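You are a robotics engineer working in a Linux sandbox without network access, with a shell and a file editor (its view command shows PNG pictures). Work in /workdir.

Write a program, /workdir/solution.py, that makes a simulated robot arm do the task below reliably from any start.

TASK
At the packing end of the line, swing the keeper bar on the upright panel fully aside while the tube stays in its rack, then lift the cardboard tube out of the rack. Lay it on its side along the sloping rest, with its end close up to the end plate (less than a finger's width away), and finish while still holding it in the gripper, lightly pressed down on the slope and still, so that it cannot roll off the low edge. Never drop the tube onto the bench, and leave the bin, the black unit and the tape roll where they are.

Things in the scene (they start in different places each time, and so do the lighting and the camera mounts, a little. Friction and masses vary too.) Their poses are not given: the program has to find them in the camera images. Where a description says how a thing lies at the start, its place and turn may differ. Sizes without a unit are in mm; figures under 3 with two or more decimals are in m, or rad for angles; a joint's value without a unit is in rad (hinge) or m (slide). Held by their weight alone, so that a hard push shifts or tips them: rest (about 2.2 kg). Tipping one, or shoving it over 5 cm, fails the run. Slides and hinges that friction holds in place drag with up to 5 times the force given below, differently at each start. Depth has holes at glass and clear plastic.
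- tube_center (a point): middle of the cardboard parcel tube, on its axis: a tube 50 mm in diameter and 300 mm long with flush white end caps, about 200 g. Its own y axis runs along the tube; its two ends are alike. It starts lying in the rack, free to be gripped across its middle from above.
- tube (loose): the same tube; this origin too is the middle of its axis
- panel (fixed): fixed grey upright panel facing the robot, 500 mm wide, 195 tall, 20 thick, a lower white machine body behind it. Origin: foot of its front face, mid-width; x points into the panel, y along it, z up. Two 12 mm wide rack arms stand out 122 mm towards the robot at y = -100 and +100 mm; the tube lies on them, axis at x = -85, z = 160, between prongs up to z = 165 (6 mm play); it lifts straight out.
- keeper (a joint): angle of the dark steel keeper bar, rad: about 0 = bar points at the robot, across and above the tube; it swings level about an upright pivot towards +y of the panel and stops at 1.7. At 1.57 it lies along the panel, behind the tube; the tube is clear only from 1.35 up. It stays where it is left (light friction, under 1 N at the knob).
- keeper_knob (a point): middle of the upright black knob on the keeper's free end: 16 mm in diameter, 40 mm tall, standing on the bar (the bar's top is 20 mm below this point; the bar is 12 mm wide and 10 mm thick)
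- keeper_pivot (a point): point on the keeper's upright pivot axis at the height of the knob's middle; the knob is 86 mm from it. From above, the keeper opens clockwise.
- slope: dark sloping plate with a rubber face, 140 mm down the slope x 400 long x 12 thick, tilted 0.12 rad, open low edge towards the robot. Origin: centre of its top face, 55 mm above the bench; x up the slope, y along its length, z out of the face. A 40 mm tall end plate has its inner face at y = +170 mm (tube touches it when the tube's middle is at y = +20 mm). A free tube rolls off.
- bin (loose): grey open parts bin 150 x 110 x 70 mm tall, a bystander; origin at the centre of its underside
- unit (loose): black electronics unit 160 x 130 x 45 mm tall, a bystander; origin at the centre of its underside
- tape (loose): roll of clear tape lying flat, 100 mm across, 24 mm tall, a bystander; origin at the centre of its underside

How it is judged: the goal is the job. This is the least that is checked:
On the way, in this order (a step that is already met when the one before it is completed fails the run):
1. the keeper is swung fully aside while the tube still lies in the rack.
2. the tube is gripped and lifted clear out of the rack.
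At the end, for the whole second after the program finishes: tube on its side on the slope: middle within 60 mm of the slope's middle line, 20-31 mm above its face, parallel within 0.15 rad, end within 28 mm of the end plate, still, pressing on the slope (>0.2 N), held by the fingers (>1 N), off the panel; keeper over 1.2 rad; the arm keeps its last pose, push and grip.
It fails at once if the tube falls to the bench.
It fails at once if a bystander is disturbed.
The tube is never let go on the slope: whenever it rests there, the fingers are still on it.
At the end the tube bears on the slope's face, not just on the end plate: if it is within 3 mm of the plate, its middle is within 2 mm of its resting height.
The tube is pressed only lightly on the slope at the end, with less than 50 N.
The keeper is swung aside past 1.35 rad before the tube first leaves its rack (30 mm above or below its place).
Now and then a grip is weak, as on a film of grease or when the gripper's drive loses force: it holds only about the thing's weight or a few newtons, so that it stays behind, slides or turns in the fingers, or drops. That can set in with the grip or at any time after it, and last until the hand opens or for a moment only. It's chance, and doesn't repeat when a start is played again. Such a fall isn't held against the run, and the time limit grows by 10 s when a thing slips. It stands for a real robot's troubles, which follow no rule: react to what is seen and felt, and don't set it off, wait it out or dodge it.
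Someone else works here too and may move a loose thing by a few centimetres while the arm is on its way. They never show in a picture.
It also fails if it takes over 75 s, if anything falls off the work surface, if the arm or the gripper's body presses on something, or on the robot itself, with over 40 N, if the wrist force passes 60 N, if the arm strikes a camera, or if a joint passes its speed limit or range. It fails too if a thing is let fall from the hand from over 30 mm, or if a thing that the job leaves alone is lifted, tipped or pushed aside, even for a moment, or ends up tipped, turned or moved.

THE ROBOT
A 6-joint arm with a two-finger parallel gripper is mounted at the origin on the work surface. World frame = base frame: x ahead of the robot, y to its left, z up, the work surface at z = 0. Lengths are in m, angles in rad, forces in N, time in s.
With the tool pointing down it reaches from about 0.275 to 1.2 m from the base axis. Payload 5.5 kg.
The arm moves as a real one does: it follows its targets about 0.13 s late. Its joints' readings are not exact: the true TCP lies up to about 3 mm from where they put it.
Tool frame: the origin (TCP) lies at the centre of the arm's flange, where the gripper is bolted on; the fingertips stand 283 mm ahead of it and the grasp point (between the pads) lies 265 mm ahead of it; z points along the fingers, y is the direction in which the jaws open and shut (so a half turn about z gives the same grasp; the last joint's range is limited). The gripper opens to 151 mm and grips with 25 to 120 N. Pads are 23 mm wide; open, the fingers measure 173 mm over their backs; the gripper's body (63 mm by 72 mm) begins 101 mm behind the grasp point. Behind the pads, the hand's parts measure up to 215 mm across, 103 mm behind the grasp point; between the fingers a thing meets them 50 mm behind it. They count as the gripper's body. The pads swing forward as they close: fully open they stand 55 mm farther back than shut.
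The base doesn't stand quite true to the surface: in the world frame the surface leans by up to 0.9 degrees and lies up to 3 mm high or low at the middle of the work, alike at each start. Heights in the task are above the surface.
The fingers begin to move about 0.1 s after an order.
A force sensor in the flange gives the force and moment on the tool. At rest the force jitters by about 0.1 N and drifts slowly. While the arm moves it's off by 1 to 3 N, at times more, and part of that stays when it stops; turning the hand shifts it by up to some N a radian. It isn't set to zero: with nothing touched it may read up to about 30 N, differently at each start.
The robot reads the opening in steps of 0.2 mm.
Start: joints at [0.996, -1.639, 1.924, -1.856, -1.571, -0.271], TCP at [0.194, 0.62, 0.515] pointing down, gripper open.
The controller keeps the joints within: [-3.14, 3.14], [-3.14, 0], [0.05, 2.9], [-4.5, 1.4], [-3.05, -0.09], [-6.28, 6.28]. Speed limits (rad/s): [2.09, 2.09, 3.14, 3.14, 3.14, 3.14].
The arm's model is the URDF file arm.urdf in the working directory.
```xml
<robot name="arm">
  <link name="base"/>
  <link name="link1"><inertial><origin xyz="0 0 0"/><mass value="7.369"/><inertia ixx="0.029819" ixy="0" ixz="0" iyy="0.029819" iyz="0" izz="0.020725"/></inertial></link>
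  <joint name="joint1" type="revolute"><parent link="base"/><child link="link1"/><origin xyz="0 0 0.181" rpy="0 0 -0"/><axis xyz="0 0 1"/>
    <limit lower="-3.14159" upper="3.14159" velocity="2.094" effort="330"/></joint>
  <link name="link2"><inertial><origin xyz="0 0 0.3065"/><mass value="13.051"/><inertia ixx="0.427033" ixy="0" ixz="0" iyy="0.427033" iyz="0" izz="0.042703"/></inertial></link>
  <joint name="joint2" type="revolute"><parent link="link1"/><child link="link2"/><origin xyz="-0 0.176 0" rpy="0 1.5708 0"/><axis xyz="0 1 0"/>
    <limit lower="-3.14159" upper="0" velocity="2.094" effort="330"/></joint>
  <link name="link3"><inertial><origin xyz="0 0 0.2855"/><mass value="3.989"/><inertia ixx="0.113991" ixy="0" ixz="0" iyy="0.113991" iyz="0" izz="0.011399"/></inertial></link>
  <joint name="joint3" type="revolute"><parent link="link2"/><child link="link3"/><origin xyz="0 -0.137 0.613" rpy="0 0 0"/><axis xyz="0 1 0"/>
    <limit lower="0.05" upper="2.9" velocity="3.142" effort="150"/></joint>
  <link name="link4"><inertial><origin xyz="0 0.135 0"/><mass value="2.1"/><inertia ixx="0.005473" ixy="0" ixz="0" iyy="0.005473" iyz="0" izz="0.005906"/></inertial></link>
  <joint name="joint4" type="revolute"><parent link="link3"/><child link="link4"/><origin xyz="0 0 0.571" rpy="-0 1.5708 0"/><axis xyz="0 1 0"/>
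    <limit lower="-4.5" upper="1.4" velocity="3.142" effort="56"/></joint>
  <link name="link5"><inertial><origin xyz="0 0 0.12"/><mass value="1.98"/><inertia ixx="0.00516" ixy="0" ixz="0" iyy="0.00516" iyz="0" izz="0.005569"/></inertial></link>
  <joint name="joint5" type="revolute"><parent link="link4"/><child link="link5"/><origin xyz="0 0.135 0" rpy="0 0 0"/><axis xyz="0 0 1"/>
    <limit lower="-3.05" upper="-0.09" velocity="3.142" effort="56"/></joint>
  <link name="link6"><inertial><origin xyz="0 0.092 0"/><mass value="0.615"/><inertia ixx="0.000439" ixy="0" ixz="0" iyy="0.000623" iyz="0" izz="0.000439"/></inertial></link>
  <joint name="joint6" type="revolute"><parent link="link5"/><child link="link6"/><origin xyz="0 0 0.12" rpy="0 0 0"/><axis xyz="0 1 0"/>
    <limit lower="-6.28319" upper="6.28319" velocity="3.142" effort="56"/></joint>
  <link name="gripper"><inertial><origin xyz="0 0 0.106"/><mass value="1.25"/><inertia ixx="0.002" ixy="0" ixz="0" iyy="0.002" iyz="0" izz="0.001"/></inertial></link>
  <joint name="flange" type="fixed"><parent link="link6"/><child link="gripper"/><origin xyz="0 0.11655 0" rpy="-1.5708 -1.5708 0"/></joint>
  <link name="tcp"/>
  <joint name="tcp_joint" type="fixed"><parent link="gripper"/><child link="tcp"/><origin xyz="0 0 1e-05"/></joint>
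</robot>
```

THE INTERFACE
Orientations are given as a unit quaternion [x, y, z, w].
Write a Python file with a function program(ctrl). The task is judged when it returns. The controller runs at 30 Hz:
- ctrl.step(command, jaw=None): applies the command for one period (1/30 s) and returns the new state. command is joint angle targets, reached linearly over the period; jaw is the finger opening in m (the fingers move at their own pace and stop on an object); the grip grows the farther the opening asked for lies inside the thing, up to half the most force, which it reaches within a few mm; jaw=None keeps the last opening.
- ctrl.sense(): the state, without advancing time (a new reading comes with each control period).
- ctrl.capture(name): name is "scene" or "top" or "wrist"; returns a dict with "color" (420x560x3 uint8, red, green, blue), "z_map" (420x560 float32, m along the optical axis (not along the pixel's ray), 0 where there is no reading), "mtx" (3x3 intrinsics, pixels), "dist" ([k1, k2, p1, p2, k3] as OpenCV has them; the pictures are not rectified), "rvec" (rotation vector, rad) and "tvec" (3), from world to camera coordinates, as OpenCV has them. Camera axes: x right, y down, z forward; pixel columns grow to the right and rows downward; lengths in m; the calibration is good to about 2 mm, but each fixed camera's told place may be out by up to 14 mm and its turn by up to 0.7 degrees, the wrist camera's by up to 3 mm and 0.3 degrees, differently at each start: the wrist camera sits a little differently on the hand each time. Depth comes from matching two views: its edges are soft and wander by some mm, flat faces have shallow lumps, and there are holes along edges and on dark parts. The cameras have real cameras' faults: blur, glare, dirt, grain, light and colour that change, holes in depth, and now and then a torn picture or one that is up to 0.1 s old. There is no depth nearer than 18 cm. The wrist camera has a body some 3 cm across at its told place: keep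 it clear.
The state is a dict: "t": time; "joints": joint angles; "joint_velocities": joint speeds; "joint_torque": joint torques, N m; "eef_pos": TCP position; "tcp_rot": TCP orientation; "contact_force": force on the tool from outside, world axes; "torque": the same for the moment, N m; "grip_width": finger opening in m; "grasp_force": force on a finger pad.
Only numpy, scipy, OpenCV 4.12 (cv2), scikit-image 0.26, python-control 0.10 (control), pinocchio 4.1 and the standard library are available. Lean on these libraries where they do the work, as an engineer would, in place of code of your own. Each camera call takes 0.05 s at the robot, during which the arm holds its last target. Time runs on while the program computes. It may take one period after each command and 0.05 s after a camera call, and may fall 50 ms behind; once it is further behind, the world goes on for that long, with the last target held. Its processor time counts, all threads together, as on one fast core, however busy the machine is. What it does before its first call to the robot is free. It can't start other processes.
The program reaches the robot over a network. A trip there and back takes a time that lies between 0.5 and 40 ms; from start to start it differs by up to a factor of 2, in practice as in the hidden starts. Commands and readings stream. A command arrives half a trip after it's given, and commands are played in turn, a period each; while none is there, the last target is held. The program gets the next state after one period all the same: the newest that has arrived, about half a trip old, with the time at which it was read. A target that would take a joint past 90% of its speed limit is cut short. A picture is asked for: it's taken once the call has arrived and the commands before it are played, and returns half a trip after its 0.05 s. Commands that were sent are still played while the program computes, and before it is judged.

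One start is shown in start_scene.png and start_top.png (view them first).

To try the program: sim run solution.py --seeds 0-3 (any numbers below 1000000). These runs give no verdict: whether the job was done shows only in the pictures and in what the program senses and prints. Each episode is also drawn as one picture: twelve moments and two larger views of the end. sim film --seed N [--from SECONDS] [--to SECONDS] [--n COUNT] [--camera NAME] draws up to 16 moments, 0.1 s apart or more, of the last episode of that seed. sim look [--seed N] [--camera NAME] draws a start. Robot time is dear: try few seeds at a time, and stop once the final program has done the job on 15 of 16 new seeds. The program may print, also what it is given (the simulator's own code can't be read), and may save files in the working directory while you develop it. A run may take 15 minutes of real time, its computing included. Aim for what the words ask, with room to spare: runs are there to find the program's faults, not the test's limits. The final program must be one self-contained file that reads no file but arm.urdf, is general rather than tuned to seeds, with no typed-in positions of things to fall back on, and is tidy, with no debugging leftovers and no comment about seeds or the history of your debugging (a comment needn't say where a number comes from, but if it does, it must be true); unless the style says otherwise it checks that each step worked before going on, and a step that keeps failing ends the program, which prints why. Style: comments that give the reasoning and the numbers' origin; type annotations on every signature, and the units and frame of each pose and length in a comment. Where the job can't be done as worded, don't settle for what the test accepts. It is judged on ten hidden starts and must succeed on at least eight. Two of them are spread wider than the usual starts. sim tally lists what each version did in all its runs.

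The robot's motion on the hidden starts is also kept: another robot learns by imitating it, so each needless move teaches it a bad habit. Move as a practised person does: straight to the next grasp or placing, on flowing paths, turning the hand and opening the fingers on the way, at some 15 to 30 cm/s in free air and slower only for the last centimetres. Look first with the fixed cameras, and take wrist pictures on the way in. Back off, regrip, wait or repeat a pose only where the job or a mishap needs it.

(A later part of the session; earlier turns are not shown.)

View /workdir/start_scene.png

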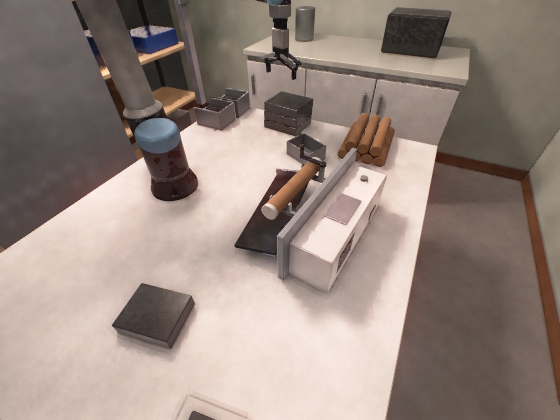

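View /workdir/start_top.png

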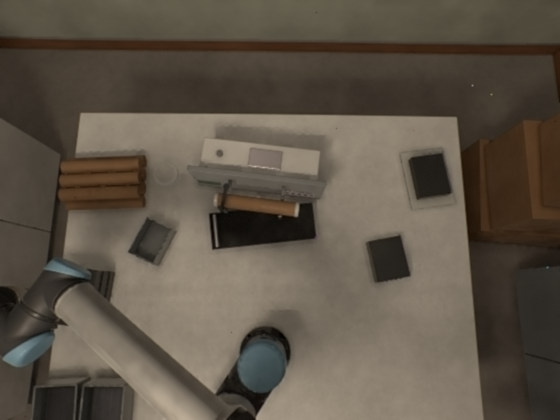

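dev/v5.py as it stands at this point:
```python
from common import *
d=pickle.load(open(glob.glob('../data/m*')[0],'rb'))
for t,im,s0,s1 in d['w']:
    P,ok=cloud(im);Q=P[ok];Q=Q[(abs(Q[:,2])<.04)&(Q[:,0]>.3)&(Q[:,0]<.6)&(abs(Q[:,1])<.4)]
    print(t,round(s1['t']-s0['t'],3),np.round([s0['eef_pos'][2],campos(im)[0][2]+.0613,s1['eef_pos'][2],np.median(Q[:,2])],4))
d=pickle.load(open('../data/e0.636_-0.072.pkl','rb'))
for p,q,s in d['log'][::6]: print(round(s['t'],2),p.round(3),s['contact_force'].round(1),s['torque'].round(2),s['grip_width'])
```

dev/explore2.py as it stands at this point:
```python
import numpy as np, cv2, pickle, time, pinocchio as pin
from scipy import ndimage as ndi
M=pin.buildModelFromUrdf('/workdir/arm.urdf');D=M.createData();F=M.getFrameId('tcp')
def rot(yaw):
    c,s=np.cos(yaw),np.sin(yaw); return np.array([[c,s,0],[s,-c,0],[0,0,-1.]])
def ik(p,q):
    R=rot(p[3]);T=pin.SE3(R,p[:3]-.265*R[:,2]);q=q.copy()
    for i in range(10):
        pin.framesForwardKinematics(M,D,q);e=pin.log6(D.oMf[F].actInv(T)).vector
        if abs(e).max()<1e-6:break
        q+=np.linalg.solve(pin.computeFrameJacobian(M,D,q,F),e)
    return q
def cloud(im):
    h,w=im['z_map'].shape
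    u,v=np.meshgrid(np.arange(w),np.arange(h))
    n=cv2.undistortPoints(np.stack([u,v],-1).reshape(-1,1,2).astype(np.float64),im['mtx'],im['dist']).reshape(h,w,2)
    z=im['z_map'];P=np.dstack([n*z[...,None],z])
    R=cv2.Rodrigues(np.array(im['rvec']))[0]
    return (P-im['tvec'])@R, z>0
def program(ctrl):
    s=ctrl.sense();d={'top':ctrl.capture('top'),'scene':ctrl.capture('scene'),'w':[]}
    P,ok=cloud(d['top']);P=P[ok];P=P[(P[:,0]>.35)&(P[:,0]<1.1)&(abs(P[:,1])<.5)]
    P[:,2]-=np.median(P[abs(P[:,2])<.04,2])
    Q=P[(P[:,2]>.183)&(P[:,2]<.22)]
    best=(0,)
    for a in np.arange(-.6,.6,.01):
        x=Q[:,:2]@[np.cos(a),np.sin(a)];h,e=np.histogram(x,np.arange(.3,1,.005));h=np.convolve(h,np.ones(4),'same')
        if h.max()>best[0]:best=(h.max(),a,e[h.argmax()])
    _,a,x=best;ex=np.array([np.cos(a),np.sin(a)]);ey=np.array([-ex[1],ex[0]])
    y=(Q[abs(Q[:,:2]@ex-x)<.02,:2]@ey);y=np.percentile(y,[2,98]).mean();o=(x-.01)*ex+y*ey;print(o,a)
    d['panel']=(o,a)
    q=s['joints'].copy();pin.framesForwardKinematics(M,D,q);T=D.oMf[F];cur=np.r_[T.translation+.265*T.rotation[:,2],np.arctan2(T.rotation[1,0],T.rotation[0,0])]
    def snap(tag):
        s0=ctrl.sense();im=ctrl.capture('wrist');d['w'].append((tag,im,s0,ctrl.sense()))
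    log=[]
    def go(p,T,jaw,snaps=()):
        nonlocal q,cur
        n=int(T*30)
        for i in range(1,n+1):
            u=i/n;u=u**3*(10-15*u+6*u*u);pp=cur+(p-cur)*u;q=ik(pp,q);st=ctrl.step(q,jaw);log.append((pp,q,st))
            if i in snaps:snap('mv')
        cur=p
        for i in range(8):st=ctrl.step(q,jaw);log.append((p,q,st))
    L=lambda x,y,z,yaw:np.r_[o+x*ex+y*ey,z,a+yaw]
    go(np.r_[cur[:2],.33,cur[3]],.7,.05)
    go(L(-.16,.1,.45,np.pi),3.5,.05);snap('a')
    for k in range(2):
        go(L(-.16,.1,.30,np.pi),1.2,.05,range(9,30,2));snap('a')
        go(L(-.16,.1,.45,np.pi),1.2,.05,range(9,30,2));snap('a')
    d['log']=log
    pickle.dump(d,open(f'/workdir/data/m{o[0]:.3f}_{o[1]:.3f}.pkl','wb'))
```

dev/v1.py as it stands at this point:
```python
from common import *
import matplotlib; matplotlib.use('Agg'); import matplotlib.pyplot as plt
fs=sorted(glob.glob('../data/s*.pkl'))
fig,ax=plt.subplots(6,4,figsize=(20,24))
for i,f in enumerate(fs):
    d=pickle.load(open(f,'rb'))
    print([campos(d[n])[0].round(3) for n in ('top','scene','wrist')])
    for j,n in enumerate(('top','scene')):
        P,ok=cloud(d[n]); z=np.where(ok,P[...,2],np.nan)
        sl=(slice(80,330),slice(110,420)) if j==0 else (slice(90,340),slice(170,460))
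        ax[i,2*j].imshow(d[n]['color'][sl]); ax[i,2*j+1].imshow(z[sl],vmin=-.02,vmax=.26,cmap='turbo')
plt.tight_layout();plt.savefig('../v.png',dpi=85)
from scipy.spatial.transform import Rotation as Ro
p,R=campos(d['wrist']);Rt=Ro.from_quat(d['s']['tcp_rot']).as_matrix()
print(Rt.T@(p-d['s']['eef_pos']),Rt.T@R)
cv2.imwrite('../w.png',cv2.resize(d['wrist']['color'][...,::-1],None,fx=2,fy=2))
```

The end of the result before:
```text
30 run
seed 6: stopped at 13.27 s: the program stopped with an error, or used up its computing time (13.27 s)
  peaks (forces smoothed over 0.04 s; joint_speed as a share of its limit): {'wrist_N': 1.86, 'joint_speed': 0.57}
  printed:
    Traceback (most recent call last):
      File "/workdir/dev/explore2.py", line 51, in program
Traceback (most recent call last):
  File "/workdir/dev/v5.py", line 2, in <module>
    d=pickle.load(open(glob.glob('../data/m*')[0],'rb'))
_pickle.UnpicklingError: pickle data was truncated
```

```bash
cd /workdir; ls -la data/m*; rm data/m*; sed -i "s/im=ctrl.capture('wrist');/im=ctrl.capture('wrist');im['color']=None;im['z_map']=im['z_map'].astype('f2');/" dev/explore2.py; sim run dev/explore2.py --seeds 6 | head; cd dev; python3 v5.py
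```

```text
-rw-r--r-- 1 agent agent 67108864 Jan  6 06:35 data/m0.683_-0.084.pkl
seed 6: ran (14.57 s)
  peaks (forces smoothed over 0.04 s; joint_speed as a share of its limit): {'wrist_N': 1.86, 'joint_speed': 0.57}
  printed:
    [ 0.68345412 -0.08413372] -0.019999999999999463
seed 6 drawn, picture: /workdir/pics/film_44_6.png
1 run
a 0.05 [0.715  0.7151 0.715  0.0041]
mv 0.05 [0.7101 0.7102 0.7063 0.004 ]
mv 0.05 [0.7015 0.7015 0.6973 0.004 ]
mv 0.058 [0.6918 0.6919 0.6859 0.0039]
mv 0.05 [0.6795 0.6796 0.6741 0.0039]
mv 0.05 [0.6664 0.6664 0.66   0.0039]
mv 0.05 [0.6514 0.6515 0.6447 0.0038]
mv 0.058 [0.6359 0.6351 0.6281 0.0038]
mv 0.05 [0.62   0.6202 0.6141 0.0038]
mv 0.05 [0.6063 0.6064 0.6006 0.0038]
mv 0.058 [0.5936 0.5937 0.5879 0.0038]
mv 0.05 [0.5826 0.5827 0.5791 0.0039]
a 0.05 [0.565  0.5651 0.565  0.0038]
mv 0.05 [0.5699 0.5699 0.5737 0.0039]
mv 0.058 [0.5785 0.5786 0.5833 0.0039]
mv 0.05 [0.5886 0.5886 0.5932 0.0039]
mv 0.05 [0.6    0.6    0.6057 0.0039]
mv 0.05 [0.6136 0.6136 0.62   0.0039]
mv 0.058 [0.6286 0.6296 0.6365 0.004 ]
mv 0.05 [0.6447 0.6447 0.651  0.004 ]
mv 0.05 [0.6594 0.6594 0.6657 0.004 ]
mv 0.05 [0.6736 0.6737 0.6794 0.0039]
mv 0.058 [0.6864 0.6872 0.6921 0.004 ]
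mv 0.05 [0.6974 0.6974 0.7009 0.004 ]
a 0.05 [0.715  0.715  0.715  0.0041]
mv 0.058 [0.7101 0.7102 0.7057 0.0041]
mv 0.05 [0.7011 0.7012 0.6972 0.0039]
mv 0.05 [0.6917 0.6918 0.6869 0.0039]
mv 0.05 [0.68   0.6801 0.6743 0.0039]
mv 0.058 [0.6664 0.6665 0.6588 0.0038]
mv 0.05 [0.6508 0.6509 0.6445 0.0038]
mv 0.05 [0.636  0.636  0.6293 0.0038]
mv 0.05 [0.6207 0.6208 0.6143 0.0038]
mv 0.058 [0.6064 0.6056 0.5996 0.0038]
mv 0.05 [0.5932 0.5933 0.5885 0.0038]
mv 0.05 [0.583  0.5831 0.5793 0.0039]
a 0.058 [0.565  0.5651 0.565  0.0038]
mv 0.05 [0.5699 0.5699 0.5737 0.0039]
mv 0.05 [0.5785 0.5786 0.5825 0.0039]
mv 0.05 [0.5882 0.5882 0.5931 0.0039]
mv 0.058 [0.6    0.6    0.6068 0.0039]
mv 0.05 [0.6142 0.6142 0.6202 0.0039]
mv 0.05 [0.6286 0.6286 0.6352 0.0039]
mv 0.05 [0.644  0.644  0.6507 0.004 ]
mv 0.058 [0.6593 0.6603 0.6668 0.004 ]
mv 0.05 [0.6743 0.6743 0.6796 0.004 ]
mv 0.05 [0.6864 0.6865 0.6913 0.004 ]
mv 0.05 [0.697  0.697  0.7007 0.004 ]
a 0.058 [0.715 0.715 0.715 0.004]
0.13 [0.194 0.62  0.25  1.267] [-5.3 -0.5 -1.5] [ 0.    0.16 -0.06] 0.150752
0.33 [0.194 0.62  0.267 1.267] [-5.5 -1.  -3.6] [ 0.02  0.17 -0.05] 0.13664
0.53 [0.194 0.62  0.307 1.267] [-5.  -0.3 -3.6] [ 0.02  0.15 -0.06] 0.103264
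0.73 [0.194 0.62  0.329 1.267] [-5.2 -1.3 -0.6] [-0.    0.15 -0.06] 0.0672
0.93 [0.194 0.62  0.33  1.267] [-4.6  0.  -1.8] [-0.    0.14 -0.06] 0.049951999999999996
1.13 [0.194 0.62  0.33  1.267] [-4.5 -0.1 -1.8] [ 0.01  0.15 -0.04] 0.049951999999999996
1.33 [0.196 0.618 0.33  1.274] [-4.7 -0.1 -1.5] [ 0.04  0.16 -0.06] 0.049951999999999996
1.53 [0.201 0.609 0.331 1.301] [-5.7 -0.4 -2.1] [ 0.07  0.21 -0.06] 0.049951999999999996
1.73 [0.211 0.591 0.332 1.357] [-5.  -0.4 -2.4] [ 0.08  0.21 -0.06] 0.049951999999999996
1.93 [0.228 0.562 0.333 1.445] [-4.2 -1.3 -1.5] [ 0.08  0.2  -0.07] 0.049951999999999996
2.13 [0.25  0.522 0.335 1.566] [-5.6  0.4 -0.6] [ 0.07  0.19 -0.05] 0.049951999999999996
2.33 [0.278 0.473 0.338 1.715] [-5.1 -0.4 -2.3] [ 0.04  0.16 -0.03] 0.049951999999999996
2.53 [0.31  0.417 0.341 1.886] [-5.2 -1.2 -1.3] [ 0.02  0.15 -0.04] 0.049951999999999996
2.73 [0.344 0.356 0.344 2.071] [-1.7 -1.4 -1. ] [-0.03  0.09 -0.03] 0.049951999999999996
2.93 [0.379 0.295 0.347 2.259] [-2.5  0.  -0.4] [-0.06  0.06 -0.03] 0.049951999999999996
3.19 [0.413 0.235 0.35  2.442] [ 0.5 -1.1 -1.3] [ 0.14  0.16 -0.03] 0.049951999999999996
3.39 [0.444 0.179 0.353 2.61 ] [ 2.4 -1.7 -1. ] [-0.07 -0.02 -0.02] 0.049951999999999996
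3.64 [0.471 0.132 0.355 2.755] [ 0.   1.3 -3.8] [ 0.11  0.08 -0.03] 0.049951999999999996
3.84 [0.493 0.094 0.357 2.87 ] [ 1.  -1.6 -0.3] [-0.13 -0.08 -0.01] 0.049951999999999996
4.09 [0.508 0.067 0.359 2.953] [ 2.1 -1.2 -2.9] [-0.09 -0.06 -0.02] 0.049951999999999996
4.29 [0.518 0.05  0.36  3.004] [ 2.3 -1.7 -3.7] [-0.14 -0.08 -0.02] 0.049951999999999996
4.49 [0.522 0.043 0.36  3.027] [ 2.2 -1.  -2.4] [-0.11 -0.1  -0.01] 0.049951999999999996
4.69 [0.523 0.041 0.36  3.032] [ 2.6 -1.  -1.8] [-0.08 -0.08 -0.01] 0.049951999999999996
4.89 [0.523 0.041 0.36  3.032] [ 2.2 -0.6 -1.5] [-0.05 -0.05 -0.02] 0.049951999999999996
5.14 [0.523 0.041 0.359 3.032] [ 2.4 -0.5 -1.3] [-0.05 -0.06 -0.03] 0.049951999999999996
5.34 [0.523 0.041 0.343 3.032] [ 1.7 -1.3 -0.5] [-0.06 -0.07 -0.03] 0.049951999999999996
5.54 [0.523 0.041 0.317 3.032] [ 2.2 -1.3 -2.4] [-0.06 -0.05 -0.04] 0.049951999999999996
5.74 [0.523 0.041 0.301 3.032] [ 3.4 -1.7 -1.2] [-0.06 -0.07 -0.03] 0.049951999999999996
5.94 [0.523 0.041 0.3   3.032] [ 2.1 -1.  -1.3] [-0.05 -0.06 -0.02] 0.049951999999999996
6.19 [0.523 0.041 0.3   3.031] [ 2.1 -1.1 -1.3] [-0.06 -0.07 -0.02] 0.049951999999999996
6.39 [0.523 0.041 0.3   2.936] [ 2.3 -1.8 -0.9] [-0.07 -0.05 -0.02] 0.049951999999999996
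6.59 [0.523 0.041 0.3   2.669] [ 0.7 -1.6 -1.5] [-0.08 -0.06 -0.02] 0.049951999999999996
6.79 [0.523 0.041 0.3   2.444] [-0.2 -1.9 -2.4] [-0.09 -0.   -0.05] 0.049951999999999996
6.99 [0.523 0.041 0.3   2.403] [ 0.7 -2.6 -1.2] [-0.1  -0.01 -0.03] 0.049951999999999996
7.19 [0.523 0.041 0.3   2.403] [-0.3 -2.6 -0.9] [-0.09  0.01 -0.03] 0.049951999999999996
7.44 [0.524 0.042 0.3   2.383] [-0.7 -2.8 -1.2] [-0.12  0.05 -0.03] 0.058912
7.64 [0.535 0.05  0.3   2.243] [-1.7 -1.7 -0.8] [-0.15  0.12 -0.04] 0.079968
7.84 [0.555 0.065 0.3   1.981] [-2.  -3.1 -1.5] [-0.14  0.13 -0.03] 0.079968
8.04 [0.576 0.08  0.3   1.699] [-3.  -2.3 -1.3] [-0.05  0.09 -0.04] 0.079968
8.24 [0.59  0.091 0.3   1.511] [-3.3 -1.7 -1. ] [-0.    0.05 -0.05] 0.079968
8.44 [0.594 0.094 0.3   1.461] [-5.  -0.7 -1.7] [ 0.03  0.07 -0.06] 0.079968
8.64 [0.594 0.094 0.3   1.461] [-4.4 -1.9 -1.8] [-0.05  0.13 -0.05] 0.079968
8.9 [0.594 0.093 0.3   1.461] [-4.5 -1.6 -1.7] [-0.04  0.14 -0.05] 0.079968
9.1 [0.589 0.077 0.299 1.461] [-3.6 -0.2 -0.4] [ 0.13  0.08 -0.06] 0.079968
9.3 [0.579 0.039 0.297 1.461] [-3.3  0.4 -1.4] [ 0.13  0.09 -0.05] 0.079968
9.5 [ 0.566 -0.009  0.293  1.461] [-4.3 -1.1 -1.8] [-0.01  0.14 -0.05] 0.079968
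9.7 [ 0.556 -0.047  0.291  1.461] [-5.  -2.1 -0.8] [-0.17  0.18 -0.05] 0.079968
9.9 [ 0.552 -0.062  0.29   1.461] [-6.4 -2.2 -1.1] [-0.2   0.17 -0.05] 0.079968
10.1 [ 0.551 -0.063  0.29   1.461] [-4.6 -0.6 -1.8] [-0.07  0.15 -0.04] 0.079968
```

```bash
cd /workdir; cat > dev/p0_head.py <<'E'
"""Swing the keeper aside, lift the tube from its rack and hold it down on the slope.

The top camera finds the panel and the slope to a few centimetres. Wrist pictures taken
on the way in bring each of them to a few millimetres just before it is needed.

Units: m, rad, N, s. "World" is the robot's base frame. A "height" is measured up from
the bench, which leans a little in the world and is therefore fitted in every picture.
"Bench coordinates" are (world x, world y, height).
"""
from __future__ import annotations

from collections import deque
from dataclasses import dataclass, replace
from typing import Any, Callable

import cv2
import numpy as np
import pinocchio as pin
from scipy.optimize import least_squares
from scipy.spatial.transform import Rotation

Array = np.ndarray

# Sizes given with the task, m.
TUBE_RADIUS, TUBE_LENGTH = 0.025, 0.300
PANEL_WIDTH, PANEL_THICKNESS, PANEL_HEIGHT = 0.500, 0.020, 0.195
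RACK_ARM_Y, RACK_ARM_REACH, RACK_ARM_WIDTH = 0.100, 0.122, 0.012  # panel frame
RACK_AXIS_X, RACK_AXIS_HEIGHT, PRONG_HEIGHT = -0.085, 0.160, 0.165  # panel frame
KEEPER_RADIUS, KNOB_RADIUS, KNOB_LENGTH, BAR_WIDTH = 0.086, 0.008, 0.040, 0.012
SLOPE_WIDTH, SLOPE_LENGTH, SLOPE_HEIGHT = 0.140, 0.400, 0.055
SLOPE_TILT = 0.12  # rad
END_PLATE_Y = 0.170  # its inner face, slope frame
GRASP_REACH = 0.265  # grasp point ahead of the flange, tool frame

# Sizes of the fixture measured in wrist depth pictures, m.
PIVOT = np.array([-0.040, 0.100])  # keeper's axis, panel frame
BAR_HEIGHT = 0.199  # top of the keeper bar


class Failure(Exception):
    """A step did not work; the message says why."""


E
cat > dev/p1_see.py <<'E'
# ------------------------------------------------------------------------------ seeing


@dataclass(frozen=True)
class Place:
    """A level frame on the bench: origin (world x, y; m) and turn about z (rad)."""

    x: float
    y: float
    yaw: float

    def local(self, points: Array) -> Array:
        """Bench coordinates (..., 2 or 3; m) to this frame; heights are kept."""
        c, s = np.cos(self.yaw), np.sin(self.yaw)
        out = np.array(points, dtype=float)
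        dx, dy = out[..., 0] - self.x, out[..., 1] - self.y
        out[..., 0], out[..., 1] = c * dx + s * dy, c * dy - s * dx
        return out

    def bench(self, points: Array) -> Array:
        """This frame's coordinates (..., 2 or 3; m) to bench coordinates."""
        c, s = np.cos(self.yaw), np.sin(self.yaw)
        out = np.array(points, dtype=float)
        x, y = out[..., 0].copy(), out[..., 1].copy()
        out[..., 0], out[..., 1] = self.x + c * x - s * y, self.y + s * x + c * y
        return out

    def moved(self, dx: float, dy: float, dyaw: float = 0.0) -> Place:
        """The frame shifted along its own axes (m) and turned (rad)."""
        return Place(*self.bench([dx, dy]), self.yaw + dyaw)

    def distance(self, other: Place) -> float:
        """Distance between the origins, m."""
        return float(np.hypot(self.x - other.x, self.y - other.y))


_RAYS: dict[bytes, Array] = {}


def pixel_rays(picture: dict[str, Any]) -> Array:
    """Each pixel's ray in the camera frame, scaled to z = 1; computed once per lens."""
    key = np.asarray(picture["mtx"]).tobytes()
    if key not in _RAYS:
        rows, cols = picture["z_map"].shape
        pixels = np.dstack(np.meshgrid(np.arange(cols), np.arange(rows))).astype(np.float32)
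        flat = cv2.undistortPoints(pixels.reshape(-1, 1, 2), picture["mtx"], picture["dist"])
        _RAYS[key] = np.dstack([flat.reshape(rows, cols, 2), np.ones((rows, cols), np.float32)])
    return _RAYS[key]


class View:
    """One picture, with its depth turned into bench coordinates (m; NaN = no reading)."""

    def __init__(self, picture: dict[str, Any]) -> None:
        self.picture = picture
        self.rotation = cv2.Rodrigues(np.asarray(picture["rvec"], float))[0]  # world to camera
        self.eye = -self.rotation.T @ np.asarray(picture["tvec"], float)  # world, m
        self.rays = pixel_rays(picture)
        depth = picture["z_map"]
        # Soft depth edges leave points hanging between near and far surfaces. They show
        # as a jump of over 5 % of the depth among neighbouring pixels.
        box = np.ones((3, 3), np.uint8)
        jump = cv2.dilate(depth, box) - cv2.erode(np.where(depth > 0, depth, np.float32(9)), box)
        depth = np.where((depth > 0) & (jump < 0.05 * depth), depth, np.float32("nan"))
        self.cloud = cv2.transform(self.rays * depth[..., None], np.c_[self.rotation.T, self.eye])
        self.plane = self._fit_bench()  # world z = plane . (x, y, 1)
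        a, b, c = self.plane.astype(np.float32)
        self.cloud[..., 2] -= a * self.cloud[..., 0] + b * self.cloud[..., 1] + c

    def _fit_bench(self) -> Array:
        """Robust plane through the bench; it also takes out the camera's error of tilt."""
        points = self.cloud[::5, ::5].reshape(-1, 3)
        points = points[(np.abs(points[:, 2]) < 0.05) & (np.hypot(*points[:, :2].T) < 1.0)]
        if len(points) < 300:
            raise Failure("the bench is not in the picture")
        design = np.c_[points[:, :2], np.ones(len(points))]
        plane = np.array([0.0, 0.0, np.median(points[:, 2])])
        for band in (0.015, 0.010, 0.006, 0.006):
            near = np.abs(points[:, 2] - design @ plane) < band
            plane = np.linalg.lstsq(design[near], points[near, 2], rcond=None)[0]
        return plane

    def points(self, place: Place, low: tuple, high: tuple) -> Array:
        """The readings inside a box; box and result in the place's frame, m."""
        heights = self.cloud[..., 2]
        points = place.local(self.cloud[(heights > low[2]) & (heights < high[2])])
        return points[np.all((points > low) & (points < high), axis=1)]

    def pixels(self, points: Array) -> Array:
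        """Where points (..., 3; bench coordinates, m) appear: (column, row), float32."""
        world = np.array(points, dtype=float)
        world[..., 2] += world[..., :2] @ self.plane[:2] + self.plane[2]
        camera = (world - self.eye) @ self.rotation.T
        flat = camera[..., :2] / np.maximum(camera[..., 2:], 1e-3)
        k1, k2 = self.picture["dist"][:2]
        r2 = np.minimum((flat**2).sum(axis=-1, keepdims=True), 4.0)
        mtx = np.asarray(self.picture["mtx"])
        return (flat * (1 + k1 * r2 + k2 * r2**2) * np.diag(mtx)[:2] + mtx[:2, 2]).astype(np.float32)


def match_top_face(view: View, around: Place, size: tuple, height: float, tilt: float,
                   reach: tuple, turns: Array, cell: float) -> tuple[Place, float]:
    """Find a raised rectangular face and return its centre and a score (1 = all seen).

    The face measures size (x, y) and lies at height, rising by tilt along x. It is sought
    within reach (x, y) of around, in that frame, at each of turns, on a grid of cell (m).
    A cell votes for the face if its pixel reads that height, and against it if the camera
    sees through to something lower. Holes and hidden cells abstain.
    """
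    rim = 0.02  # width of the border in which the face must be absent
    swing = size[1] / 2 * np.sin(np.abs(turns).max())
    nx = int((size[0] / 2 + reach[0] + swing + rim) / cell)
    ny = int((size[1] / 2 + reach[1] + rim) / cell)
    x, y = np.meshgrid(np.arange(-nx, nx + 1) * cell, np.arange(-ny, ny + 1) * cell)
    level = height + np.tan(tilt) * np.clip(x, -size[0] / 2, size[0] / 2)
    pixels = view.pixels(around.bench(np.dstack([x, y, level])))
    seen = cv2.remap(np.ascontiguousarray(view.cloud[..., 2]), pixels, None, cv2.INTER_NEAREST,
                     borderValue=float("nan")) - level
    votes = (np.abs(seen) < 0.016).astype(np.float32) - (seen < -0.025)
    inner = tuple(2 * round(side / cell / 2 - 0.5) + 1 for side in size)
    outer = tuple(n + 2 * round(rim / cell) for n in inner)
    window = (np.abs(x) <= reach[0] + swing / 2) & (np.abs(y) <= reach[1])
    best = (-np.inf, around)
    for turn in turns:
        warp = cv2.getRotationMatrix2D((nx, ny), float(np.degrees(turn)), 1.0)
        turned = cv2.warpAffine(votes, warp, votes.shape[::-1])
        total = [cv2.boxFilter(turned, -1, box, normalize=False, borderType=cv2.BORDER_CONSTANT)
                 for box in (inner, outer)]
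        _, score, _, (i, j) = cv2.minMaxLoc(2 * total[0] - total[1], window.astype(np.uint8))
        if score > best[0]:
            best = (score, around.moved(0, 0, turn).moved(x[j, i], y[j, i]))
    return best[1], best[0] / (inner[0] * inner[1])


def spot_fixtures(view: View) -> tuple[Place, Place]:
    """Rough frames of the panel and the slope, sought all over the arm's reach ahead."""
    ahead, reach = Place(0.65, 0.0, 0.0), (0.35, 0.50)
    turns = np.arange(-0.6, 0.61, 0.04)
    ridge, score = match_top_face(view, ahead, (PANEL_THICKNESS, PANEL_WIDTH), PANEL_HEIGHT, 0.0,
                                  reach, turns, 0.007)
    if score < 0.4:
        raise Failure("the panel is not to be seen")
    slope, score = match_top_face(view, replace(ahead, x=ridge.x - 0.2), (SLOPE_WIDTH, SLOPE_LENGTH),
                                  SLOPE_HEIGHT, 0.0, (0.20, 0.50), turns, 0.008)
    if score < 0.25:
        raise Failure("the slope is not to be seen")
    return ridge.moved(-PANEL_THICKNESS / 2, 0.0), slope


def measure_panel(view: View, guess: Place) -> Place:
    """Correct the panel frame's x and turn from its front face in a wrist view."""
    points = view.points(guess, (-0.06, -0.24, 0.07), (0.06, 0.24, 0.18))
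    if len(points) < 200:
        raise Failure("too little of the panel's face is in view")
    # The face is by far the most crowded upright plane in that box.
    best = (0, 0.0, 0.0)
    for lean in np.arange(-0.08, 0.081, 0.02):
        counts, edges = np.histogram(points[:, 0] - lean * points[:, 1], 30, (-0.06, 0.06))
        best = max(best, (counts.max(), lean, edges[counts.argmax()] + 0.002))
    line = np.array(best[1:])
    for band in (0.006, 0.004, 0.003):
        face = points[np.abs(points[:, 0] - np.polyval(line, points[:, 1])) < band]
        line = np.polyfit(face[:, 1], face[:, 0], 1)
    if len(face) < 150 or np.ptp(face[:, 1]) < 0.12:
        raise Failure("the panel's face is not plain in the picture")
    return guess.moved(line[1], 0.0, -np.arctan(line[0]))


def keeper_axis(angle: float | Array) -> Array:
    """Unit vector from pivot to knob in the panel frame, for a keeper angle (rad)."""
    return np.stack([-np.cos(angle), np.sin(angle)], axis=-1)


def measure_keeper(view: View, panel: Place, reach: float) -> tuple[Place, float]:
    """The panel frame with its y corrected by up to reach (m), and the keeper's angle (rad).

    The bar's top, the knob and the tops of the rack arms are fitted together, so that a
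    hole in the depth of one of these dark parts does no harm.
    """
    box = view.points(panel, (-0.15, -0.16, 0.128), (-0.008, 0.25, BAR_HEIGHT + KNOB_LENGTH + 0.005))
    bar = box[(np.abs(box[:, 2] - BAR_HEIGHT) < 0.005) & (box[:, 1] > -0.05), :2] - PIVOT
    knob = box[box[:, 2] > BAR_HEIGHT + 0.012, :2] - PIVOT
    arms = box[(box[:, 2] < 0.140) & (box[:, 0] > -0.045), 1]
    bar, knob, arms = (part[:: len(part) // 120 + 1] for part in (bar, knob, arms))

    def misses(shift: float, angle: float | Array) -> tuple[Array, Array, Array]:
        """Distance (m) of each point from the middle of its part; one row per angle."""
        axis = keeper_axis(np.atleast_1d(angle))[:, None, :]
        offset = bar - (0.0, shift)
        along = np.clip((offset * axis).sum(-1, keepdims=True), 0.0, KEEPER_RADIUS)
        return (np.linalg.norm(offset - along * axis, axis=-1),
                np.linalg.norm(knob - (0.0, shift) - KEEPER_RADIUS * axis, axis=-1),
                np.abs(np.abs(arms - shift) - RACK_ARM_Y)[None])

    angles = np.arange(-0.4, 1.75, 0.06)
    shifts = np.arange(-reach, reach + 1e-6, 0.004)
    scores = [sum(np.exp(-((miss / 0.009) ** 2)).sum(-1) for miss in misses(shift, angles))
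              for shift in shifts]
    i, j = np.unravel_index(np.argmax(scores), np.shape(scores))
    fit = np.array([shifts[i], angles[j]])
    for _ in range(2):
        on_part = np.hstack(misses(*fit))[0] < 0.011
        if on_part[: len(bar) + len(knob)].sum() < 30:
            raise Failure("the keeper is not plain in the picture")
        fit = least_squares(lambda p: np.hstack(misses(*p))[0][on_part], fit,
                            x_scale=(0.01, 0.1), max_nfev=8).x
    return panel.moved(0.0, fit[0]), float(fit[1])


def measure_slope(view: View, guess: Place) -> Place:
    """The slope's frame from a wrist view; it may lie up to 7 cm from the guess."""
    size = (SLOPE_WIDTH, SLOPE_LENGTH)
    slope, _ = match_top_face(view, guess, size, SLOPE_HEIGHT, 0.0, (0.06, 0.07),
                              np.arange(-0.2, 0.21, 0.04), 0.006)
    slope, score = match_top_face(view, slope, size, SLOPE_HEIGHT, SLOPE_TILT, (0.012, 0.02),
                                  np.arange(-0.04, 0.041, 0.01), 0.003)
    plate = view.points(slope, (-0.06, END_PLATE_Y - 0.03, 0.06), (0.06, END_PLATE_Y + 0.03, 0.11))
    rise = plate[:, 2] - SLOPE_HEIGHT - np.tan(SLOPE_TILT) * plate[:, 0]
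    plate = plate[(rise > 0.012) & (rise < 0.045)]
    if score < 0.1 or len(plate) < 25:
        raise Failure("the slope and its end plate are not plain in the picture")
    # The readings cover the plate's inner face and its top; the nearest third is face.
    return slope.moved(0.0, np.percentile(plate[:, 1], 25) - END_PLATE_Y)


E
cat > dev/t1.py <<'E'
exec(open('p0_head.py').read()+open('p1_see.py').read())
import glob,pickle,time
for f in sorted(glob.glob('../data/s*')):
    d=pickle.load(open(f,'rb'));t=time.process_time()
    v=View(d['top']);t1=time.process_time();p,s=spot_fixtures(v);t2=time.process_time()
    try:p2,s2=spot_fixtures(View(d['scene']));e=np.round([p2.x-p.x,p2.y-p.y,p2.yaw-p.yaw,s2.x-s.x,s2.y-s.y,s2.yaw-s.yaw],2)
    except Failure as x:e=x
    print(np.round([p.x,p.y,p.yaw,s.x,s.y,s.yaw],3),'rel',p.local(s.bench([0,.01])).round(3),round(s.yaw-p.yaw,2),e,round(t1-t,3),round(t2-t1,3))
for f in sorted(glob.glob('../data/e*')):
    d=pickle.load(open(f,'rb'));p,s=spot_fixtures(View(d['top']));print(np.round([p.x,p.y,p.yaw,s.x,s.y,s.yaw],3))
    for tag,im,_,_ in d['w'][2:]:
        T=[time.process_time()];v=View(im);T.append(time.process_time())
        try:
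            q=measure_panel(v,p);T.append(time.process_time());q,a=measure_keeper(v,q,.048);T.append(time.process_time())
            print('  ',tag,np.round([q.x,q.y,q.yaw,a],4),end='')
            s2=measure_slope(v,s);T.append(time.process_time());print(np.round([s2.x,s2.y,s2.yaw],4),v.plane.round(4),np.diff(T).round(3))
        except Failure as x:print(x)
E
cd dev; OMP_NUM_THREADS=1 python3 t1.py
```

```text
[ 0.68  -0.095  0.12   0.497  0.088 -0.08 ] rel [-0.158  0.213] -0.2 [ 0.01 -0.03  0.    0.01 -0.02  0.04] 0.029 0.022
[ 0.695 -0.152  0.04   0.473 -0.064  0.   ] rel [-0.218  0.107] -0.04 [ 0.   -0.   -0.04 -0.01  0.01  0.  ] 0.006 0.023
[ 0.725 -0.058 -0.12   0.534  0.048  0.   ] rel [-0.203  0.093] 0.12 [-0.02 -0.01  0.   -0.02 -0.01  0.  ] 0.005 0.023
[ 0.664 -0.15  -0.12   0.457  0.015  0.08 ] rel [-0.227  0.148] 0.2 [-0.   -0.02  0.   -0.01 -0.02  0.  ] 0.004 0.024
[ 0.638 -0.076 -0.12   0.532  0.093 -0.04 ] rel [-0.127  0.165] 0.08 [ 0.   -0.01  0.04 -0.    0.03  0.04] 0.006 0.026
[ 0.591  0.009 -0.04   0.441  0.008  0.   ] rel [-0.15   0.003] 0.04 [ 0.01 -0.    0.   -0.   -0.01  0.  ] 0.005 0.02
[ 0.702 -0.018 -0.08   0.515 -0.12  -0.04 ] rel [-0.178 -0.107] 0.04 [ 0.01 -0.02  0.   -0.   -0.01  0.  ] 0.004 0.02
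[ 0.682 -0.091  0.     0.43   0.024 -0.12 ] rel [-0.25   0.124] -0.12 [ 0.01  0.01  0.   -0.    0.    0.  ] 0.006 0.02
[ 0.624 -0.15   0.08   0.442  0.071 -0.12 ] rel [-0.161  0.245] -0.2 [-0.01 -0.    0.   -0.03  0.    0.  ] 0.004 0.02
[ 0.701  0.032  0.08   0.489  0.034 -0.08 ] rel [-0.209  0.028] -0.16 [ 0.02 -0.01  0.    0.01 -0.01  0.  ] 0.004 0.02
[ 0.651 -0.042 -0.08   0.517  0.128  0.   ] rel [-0.148  0.169] 0.08 [ 0.01 -0.    0.    0.01  0.02  0.  ] 0.004 0.02
[ 0.597 -0.184 -0.12   0.41  -0.08   0.04 ] rel [-0.2    0.091] 0.16 [ 0.01 -0.02  0.    0.   -0.02  0.  ] 0.004 0.02
[ 0.677 -0.12  -0.04   0.466  0.027 -0.12 ] rel [-0.216  0.148] -0.08 [-0.01 -0.01 -0.04 -0.02 -0.02  0.  ] 0.004 0.02
[ 0.617  0.066 -0.08   0.4   -0.158 -0.12 ] rel [-0.198 -0.23 ] -0.04 [ 0.01 -0.02  0.    0.   -0.01  0.  ] 0.004 0.019
[ 0.627 -0.016  0.08   0.421  0.08   0.   ] rel [-0.197  0.122] -0.08 [ 0.   -0.02  0.    0.   -0.02  0.  ] 0.004 0.02
[ 0.641  0.008 -0.12   0.427  0.168  0.   ] rel [-0.233  0.143] 0.12 [ 0.01 -0.02  0.   -0.   -0.02  0.  ] 0.004 0.019
[ 0.589 -0.047 -0.04   0.455 -0.101 -0.08 ] rel [-0.131 -0.05 ] -0.04 [0.02 0.03 0.   0.02 0.02 0.  ] 0.004 0.02
[ 0.66  -0.021 -0.04   0.516 -0.132 -0.08 ] rel [-0.139 -0.106] -0.04 [ 0.03 -0.03  0.04  0.03 -0.02 -0.04] 0.004 0.019
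[ 0.673  0.04  -0.12   0.439 -0.052  0.08 ] rel [-0.223 -0.109] 0.2 [ 0.01 -0.01  0.    0.01 -0.01  0.04] 0.004 0.02
[ 0.612 -0.081 -0.08   0.494  0.     0.   ] rel [-0.125  0.082] 0.08 [-0.02 -0.01  0.   -0.02 -0.02  0.  ] 0.004 0.019
[ 0.682 -0.21   0.     0.454  0.058 -0.04 ] rel [-0.227  0.278] -0.04 [0.01 0.   0.   0.01 0.   0.  ] 0.004 0.02
[ 0.688 -0.124 -0.12   0.485 -0.09   0.12 ] rel [-0.208  0.019] 0.24 [-0.01 -0.03  0.   -0.01 -0.03  0.  ] 0.004 0.02
[ 0.703 -0.112  0.     0.489 -0.008  0.   ] rel [-0.214  0.114] 0.0 [-0.   -0.01  0.04 -0.01 -0.    0.  ] 0.004 0.02
[ 0.642 -0.154 -0.08   0.457 -0.066 -0.16 ] rel [-0.19   0.083] -0.08 [ 0.    0.01  0.   -0.    0.01  0.04] 0.004 0.02
[ 0.682 -0.119  0.     0.476 -0.072  0.   ] rel [-0.206  0.057] 0.0 [ 0.02 -0.02 -0.04  0.01 -0.01 -0.04] 0.004 0.02
[ 0.633 -0.035  0.     0.492  0.062  0.12 ] rel [-0.142  0.107] 0.12 [ 0.01 -0.01  0.    0.02 -0.03  0.  ] 0.004 0.02
[ 0.624 -0.134  0.04   0.502  0.062  0.08 ] rel [-0.115  0.21 ] 0.04 [0.01 0.01 0.   0.01 0.   0.04] 0.004 0.02
[ 0.593 -0.131 -0.04   0.459  0.101  0.08 ] rel [-0.144  0.236] 0.12 [ 0.01 -0.    0.   -0.02  0.23  0.  ] 0.004 0.021
[ 0.618  0.053 -0.12   0.41  -0.115  0.12 ] rel [-0.189 -0.182] 0.24 [ 0.01 -0.02  0.    0.01 -0.02 -0.04] 0.006 0.03
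[ 0.622 -0.104 -0.04   0.478 -0.051  0.12 ] rel [-0.147  0.057] 0.16 [ 0.02 -0.03  0.    0.02 -0.02  0.  ] 0.006 0.023
[ 0.626 -0.169  0.04   0.415 -0.099  0.12 ] rel [-0.208  0.088] 0.08 [ 0.03 -0.05 -0.04  0.02 -0.    0.  ] 0.004 0.02
[ 0.682 -0.259  0.     0.478  0.071  0.08 ] rel [-0.205  0.34 ] 0.08 [-0.01 -0.01  0.   -0.03 -0.02 -0.04] 0.004 0.019
[ 0.655 -0.161 -0.04   0.449 -0.016  0.   ] rel [-0.212  0.147] 0.04 [-0.   -0.03  0.   -0.01 -0.03  0.  ] 0.004 0.02
[ 0.645 -0.056 -0.04   0.439  0.001 -0.08 ] rel [-0.208  0.059] -0.04 [ 0.01 -0.04 -0.04 -0.   -0.02  0.  ] 0.004 0.019
[0.563 0.004 0.04  0.438 0.171 0.04 ] rel [-0.118  0.182] 0.0 [ 0.01  0.    0.   -0.07  0.26  0.56] 0.004 0.02
[ 0.683 -0.003  0.12   0.487 -0.025  0.12 ] rel [-0.196  0.012] 0.0 [ 0.01 -0.03  0.    0.   -0.03  0.04] 0.004 0.02
[ 0.591  0.009 -0.04   0.441  0.008  0.   ]
the keeper is not plain in the picture
   a [ 0.591   0.0162 -0.0748 -0.0154][ 0.4415  0.0129 -0.04  ] [-0.0009  0.0076  0.0049] [0.005 0.003 0.013 0.007]
   b [ 0.5908  0.0183 -0.0727 -0.0452][ 0.4385  0.0127 -0.04  ] [-0.0006  0.0077  0.0043] [0.007 0.004 0.015 0.007]
   c [ 0.5916  0.0186 -0.0711  0.0006][ 0.4386  0.0152 -0.04  ] [-0.0004  0.008   0.0042] [0.006 0.003 0.012 0.007]
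   d [ 0.593   0.0214 -0.0728 -0.005 ][ 0.4332  0.0199 -0.08  ] [0.0003 0.0084 0.0033] [0.004 0.002 0.009 0.006]
   e [ 0.5956  0.0189 -0.0739 -0.0341][ 0.4443  0.0132 -0.04  ] [0.0002 0.0064 0.0037] [0.004 0.003 0.013 0.006]
[ 0.638 -0.076 -0.12   0.532  0.093 -0.04 ]
the keeper is not plain in the picture
   a [ 0.6489 -0.0775 -0.1165  0.1705][ 0.5404  0.0891 -0.04  ] [ 0.001   0.0048 -0.0027] [0.005 0.003 0.011 0.007]
   b [ 0.6491 -0.0755 -0.1151  0.1594][ 0.5404  0.0894 -0.04  ] [ 0.001   0.0048 -0.0026] [0.005 0.003 0.011 0.006]
   c [ 0.6487 -0.0772 -0.1163  0.2016][ 0.5404  0.0892 -0.04  ] [-0.0004  0.0047 -0.002 ] [0.004 0.002 0.011 0.006]
   d [ 0.6481 -0.0746 -0.1145  0.2004][ 0.5405  0.0917 -0.03  ] [-0.0015  0.0059 -0.0017] [0.004 0.002 0.009 0.006]
   e [ 0.6496 -0.076  -0.1167  0.1866]the slope and its end plate are not plain in the picture
[ 0.664 -0.15  -0.12   0.457  0.015  0.08 ]
the keeper is not plain in the picture
   a [ 0.6678 -0.1468 -0.134   0.1011][0.4512 0.0099 0.08  ] [-0.0003  0.0014  0.0008] [0.006 0.004 0.015 0.009]
   b [ 0.6674 -0.1472 -0.1334  0.107 ][0.4512 0.0103 0.08  ] [-0.0003  0.0013  0.0009] [0.006 0.004 0.013 0.008]
   c [ 0.6664 -0.1496 -0.1344  0.1363][0.4513 0.0092 0.08  ] [-0.0026  0.0019  0.0022] [0.005 0.003 0.014 0.006]
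   d [ 0.6641 -0.1457 -0.1325  0.1   ][0.4481 0.0109 0.06  ] [-0.0044  0.0058  0.0032] [0.004 0.002 0.008 0.006]
   e [ 0.6662 -0.1482 -0.1328  0.1114][0.4483 0.0086 0.08  ] [-0.0046  0.0046  0.0032] [0.004 0.004 0.016 0.007]
[ 0.68  -0.095  0.12   0.497  0.088 -0.08 ]
the keeper is not plain in the picture
the keeper is not plain in the picture
   b [ 0.6917 -0.1183  0.0908  0.1058][ 0.5127  0.0645 -0.06  ] [ 0.001   0.0049 -0.0006] [0.004 0.003 0.007 0.007]
   c [ 0.6899 -0.1195  0.0915  0.1368][ 0.5097  0.0634 -0.08  ] [-0.0002  0.0047  0.    ] [0.004 0.002 0.01  0.006]
   d [ 0.686  -0.1158  0.09    0.1247][ 0.5069  0.0664 -0.08  ] [-0.0012  0.0058  0.0003] [0.004 0.002 0.009 0.006]
   e [ 0.6885 -0.1178  0.0909  0.1112]the slope and its end plate are not plain in the picture
[ 0.695 -0.152  0.04   0.473 -0.064  0.   ]
the keeper is not plain in the picture
   a [ 7.004e-01 -1.508e-01  1.000e-04  1.338e-01][ 0.4766 -0.0515 -0.04  ] [0.0009 0.003  0.002 ] [0.004 0.002 0.012 0.007]
   b [ 0.6998 -0.1506  0.0018  0.13  ][ 0.4766 -0.0518 -0.04  ] [0.0006 0.0031 0.002 ] [0.004 0.003 0.013 0.006]
   c [ 0.6992 -0.1511  0.0008  0.1598][ 0.4766 -0.0518 -0.04  ] [-0.0007  0.0027  0.0027] [0.004 0.002 0.011 0.007]
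   d [ 0.6979 -0.1486  0.0026  0.1573][ 0.4738 -0.0473 -0.04  ] [-0.0024  0.0049  0.0037] [0.005 0.002 0.01  0.006]
   e [ 7.000e-01 -1.507e-01 -6.000e-04  1.485e-01][ 0.4767 -0.0508 -0.04  ] [-0.0026  0.0036  0.0035] [0.004 0.004 0.015 0.006]
[ 0.725 -0.058 -0.12   0.534  0.048  0.   ]
the keeper is not plain in the picture
   a [ 0.7161 -0.0679 -0.1172  0.0435][ 0.5224  0.0458 -0.04  ] [-0.0004  0.0089  0.0018] [0.005 0.003 0.013 0.009]
   b [ 0.7158 -0.0679 -0.119   0.0348][ 0.5224  0.0456 -0.04  ] [-0.0004  0.0091  0.0017] [0.005 0.003 0.013 0.008]
   c [ 0.7156 -0.07   -0.1188  0.0605][ 0.5223  0.0448 -0.04  ] [0.0011 0.0085 0.0007] [0.005 0.003 0.014 0.009]
   d [ 0.7137 -0.0676 -0.1169 -0.0013][ 0.5194  0.0469 -0.04  ] [ 0.0024  0.0072 -0.0006] [0.005 0.002 0.011 0.008]
   e [ 0.7156 -0.0713 -0.12    0.0452][ 0.5253  0.0427 -0.04  ] [ 0.0024  0.0055 -0.0002] [0.004 0.005 0.018 0.009]
```

```bash
cd /workdir/dev; python3 - <<'E'
s=open('p1_see.py').read()
i=s.index('def match_top_face');j=s.index('def measure_panel')
s=s[:i]+'''def match_top_face(view: View, around: Place, size: tuple, height: float, tilt: float,
                   reach: tuple, turns: Array, cell: float, rim: float) -> tuple[Place, float]:
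    """Find a raised rectangular face; return its centre and a score (1 = all of it seen).

    The face measures size (x, y) and lies at height, rising by tilt along x. It is sought
    within reach (x, y) of around, in that frame, at each of turns, on a grid of cell (m).
    A cell votes for the face if its pixel reads that height, and against it if the camera
    sees through to something lower; holes and hidden cells abstain. Votes in a border of
    width rim count the other way, which tells the face from larger things of its height.
    """
    half = np.array(size) / 2
    span = np.array(reach) + np.array(reach[::-1]) * np.sin(np.abs(turns).max())
    nx, ny = ((half + reach + half[::-1] * np.sin(np.abs(turns).max()) + rim) / cell + 4).astype(int)
    x, y = np.meshgrid(np.arange(-nx, nx + 1) * cell, np.arange(-ny, ny + 1) * cell)
    level = height + np.tan(tilt) * np.clip(x, -half[0], half[0])
    pixels = view.pixels(around.bench(np.dstack([x, y, level])))
    seen = cv2.remap(np.ascontiguousarray(view.cloud[..., 2]), pixels, None, cv2.INTER_NEAREST,
                     borderValue=float("nan")) - level
    votes = (np.abs(seen) < 0.016).astype(np.float32) - (seen < -0.025)
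    votes = cv2.GaussianBlur(votes, (0, 0), 1.5)  # puts an edge midway in its band of holes
    inner = tuple(2 * round(side / cell - 0.5) + 1 for side in half)
    outer = tuple(n + 2 * round(rim / cell) for n in inner)
    window = ((np.abs(x) <= span[0]) & (np.abs(y) <= span[1])).astype(np.uint8)
    best = (-np.inf, around)
    for turn in turns:
        warp = cv2.getRotationMatrix2D((int(nx), int(ny)), float(np.degrees(turn)), 1.0)
        turned = cv2.warpAffine(votes, warp, votes.shape[::-1])
        total = [cv2.boxFilter(turned, -1, box, normalize=False, borderType=cv2.BORDER_CONSTANT)
                 for box in (inner, outer)]
        _, score, _, (i, j) = cv2.minMaxLoc(2 * total[0] - total[1], window)
        if score > best[0]:
            best = (score, around.moved(0, 0, turn).moved(x[j, i], y[j, i]))
    return best[1], best[0] / (inner[0] * inner[1])


def spot_fixtures(view: View) -> tuple[Place, Place]:
    """Rough frames of the panel and the slope, sought all over the bench ahead of the arm."""
    turns = np.arange(-0.6, 0.61, 0.04)
    ridge, score = match_top_face(view, Place(0.65, 0.0, 0.0), (PANEL_THICKNESS, PANEL_WIDTH),
                                  PANEL_HEIGHT, 0.0, (0.35, 0.50), turns, 0.006, 0.024)
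    if score < 0.4:
        raise Failure("the panel is not to be seen")
    slope, score = match_top_face(view, Place(ridge.x - 0.2, 0.0, 0.0), (SLOPE_WIDTH, SLOPE_LENGTH),
                                  SLOPE_HEIGHT, 0.0, (0.20, 0.50), turns, 0.007, 0.021)
    if score < 0.25:
        raise Failure("the slope is not to be seen")
    return ridge.moved(-PANEL_THICKNESS / 2, 0.0), slope


'''+s[j:]
s=s.replace("np.arange(-0.2, 0.21, 0.04), 0.006)","np.arange(-0.2, 0.21, 0.04), 0.006, 0.018)").replace("np.arange(-0.04, 0.041, 0.01), 0.003)","np.arange(-0.05, 0.051, 0.01), 0.002, 0.0)")
s+='''def cardboard(view: View) -> Array:
    """Mask of the brown pixels, judged after balancing the light on the white bench."""
    color = cv2.blur(view.picture["color"], (3, 3)).astype(np.float32)
    white = np.median(color[::6, ::6][np.abs(view.cloud[::6, ::6, 2]) < 0.006], axis=0)
    red, green, blue = cv2.split(color / white.astype(np.float32))
    return (red - blue > 0.22 * (red + blue) + 0.02) & (green > blue) & (red > green)


@dataclass(frozen=True)
class Tube:
    """The tube's middle, with the frame's x along its axis; height (m); rise along x (rad)."""

    place: Place
    height: float
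    pitch: float = 0.0


def measure_tube(view: View, guess: Tube, reach: float) -> Tube:
    """Fit the tube in a wrist view; it may lie up to reach (m) to the side of the guess."""
    points = guess.place.local(view.cloud[cardboard(view)])
    over = points[:, 2] - guess.height - np.tan(guess.pitch) * points[:, 0]
    points = points[(np.abs(points[:, 0]) < 0.21) & (np.abs(points[:, 1]) < TUBE_RADIUS + reach)
                    & (over > -0.015) & (over < TUBE_RADIUS + 0.015)]
    if len(points) < 150:
        raise Failure("the tube is not where it was expected")
    along, across, up = points[:: len(points) // 400 + 1].T

    def off_skin(p: Array) -> Array:
        """Distance (m) outside a tube with axis y = p0 + p1 x, height = p2 + p3 x."""
        return np.hypot(across - p[0] - p[1] * along, up - p[2] - p[3] * along) - TUBE_RADIUS

    start = [*np.polyfit(along, across, 1)[::-1], guess.height, np.tan(guess.pitch)]
    fit = least_squares(off_skin, start, loss="soft_l1", f_scale=0.001, max_nfev=15)
    y, turn, height, rise = fit.x
    if np.median(np.abs(fit.fun)) > 0.003:
        raise Failure("what was seen is not shaped like the tube")
    # Its crest gives the place along the axis; one end in view is enough for that.
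    axis, pitch = guess.place.moved(0.0, y, np.arctan(turn)), np.arctan(rise)
    middle, _ = match_top_face(view, axis, (TUBE_LENGTH * np.cos(pitch), 0.014), height + TUBE_RADIUS,
                               pitch, (0.07, 0.0), np.zeros(1), 0.001, 0.0)
    return Tube(middle, height + rise * axis.local([middle.x, middle.y])[0], pitch)


'''
open('p1_see.py','w').write(s)
t=open('t1.py').read()
t=t.replace("print(np.round([p.x,p.y,p.yaw,s.x,s.y,s.yaw],3),'rel'","0 and print(np.round([p.x,p.y,p.yaw,s.x,s.y,s.yaw],3),'rel'").replace("[2:]","[3:]")
t=t.replace("            s2=measure","            tb=measure_tube(v,Tube(q.moved(-.085,0,np.pi/2),.16),.01);T.append(time.process_time());print(np.r_[q.local([tb.place.x,tb.place.y]),tb.place.yaw-q.yaw,tb.height,tb.pitch].round(4),end='')\n            s2=measure").replace("v.plane.round(4),","")
open('t1.py','w').write("import numpy;numpy.set_printoptions(suppress=True,linewidth=200)\n"+t)
E
OMP_NUM_THREADS=1 python3 t1.py
```

```text
Traceback (most recent call last):
  File "/workdir/dev/t1.py", line 6, in <module>
    v=View(d['top']);t1=time.process_time();p,s=spot_fixtures(v);t2=time.process_time()
                                                ~~~~~~~~~~~~~^^^
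  File "<string>", line 189, in spot_fixtures
Failure: the slope is not to be seen
```

```bash
cd /workdir/dev; cat > t2.py <<'E'
exec(open('p0_head.py').read()+open('p1_see.py').read())
import glob,pickle,time
turns = np.arange(-0.6, 0.61, 0.04)
for f in sorted(glob.glob('../data/s*'))[:8]:
    d=pickle.load(open(f,'rb'));v=View(d['top'])
    r=match_top_face(v, Place(0.65, 0.0, 0.0), (PANEL_THICKNESS, PANEL_WIDTH),PANEL_HEIGHT, 0.0, (0.35, 0.50), turns, 0.006, 0.024);print(r)
    print(match_top_face(v, Place(.48, 0.0, 0.0), (SLOPE_WIDTH, SLOPE_LENGTH),SLOPE_HEIGHT, 0.0, (0.20, 0.50), turns, 0.007, 0.021))
E
python3 t2.py
```

```text
(Place(x=np.float64(0.19403159536705739), y=np.float64(-0.22711409902621438), yaw=np.float64(0.20000000000000073)), 1.9886136342243976)
(Place(x=np.float64(0.49762783090423734), y=np.float64(0.0903673590275361), yaw=np.float64(-0.03999999999999948)), 0.9723821271929824)
(Place(x=np.float64(0.7041999412528419), y=np.float64(-0.1539557285981541), yaw=np.float64(0.04000000000000059)), 2.0638427734375)
(Place(x=np.float64(0.47300000000000003), y=np.float64(-0.063), yaw=np.float64(5.551115123125783e-16)), 0.988496122304459)
(Place(x=np.float64(0.3169206181212556), y=np.float64(-0.3261749919403288), yaw=np.float64(-0.23999999999999966)), 2.0227029945955697)
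(Place(x=np.float64(0.529), y=np.float64(0.04900000000000003), yaw=np.float64(5.551115123125783e-16)), 0.9164264012896826)
(Place(x=np.float64(0.7897081334268312), y=np.float64(-0.294845107563939), yaw=np.float64(-0.11999999999999955)), 2.0504639407238328)
(Place(x=np.float64(0.45794835845207654), y=np.float64(0.01227701531488403), yaw=np.float64(0.08000000000000063)), 0.981725962040518)
(Place(x=np.float64(0.7657563359490515), y=np.float64(-0.09252281171500536), yaw=np.float64(-0.11999999999999955)), 2.0612057605421685)
(Place(x=np.float64(0.532879759976678), y=np.float64(0.09596213307763078), yaw=np.float64(-0.03999999999999948)), 0.7236134362599206)
(Place(x=np.float64(0.26427522945139004), y=np.float64(-0.2631205073444907), yaw=np.float64(-0.5199999999999999)), 2.0225170702340614)
(Place(x=np.float64(0.438), y=np.float64(0.013999999999999978), yaw=np.float64(5.551115123125783e-16)), 0.8843927853487886)
(Place(x=np.float64(0.17734016252203533), y=np.float64(-0.18994914591885897), yaw=np.float64(0.12000000000000066)), 2.023017730100088)
(Place(x=np.float64(0.5102132729649248), y=np.float64(-0.12030443938918856), yaw=np.float64(-0.03999999999999948)), 0.8670012841348163)
(Place(x=np.float64(0.1444868576899379), y=np.float64(0.12231297131460292), yaw=np.float64(-0.03999999999999948)), 2.0088373513585593)
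(Place(x=np.float64(0.4338663331962278), y=np.float64(0.026714879510088222), yaw=np.float64(-0.11999999999999955)), 0.9155466180098685)
```

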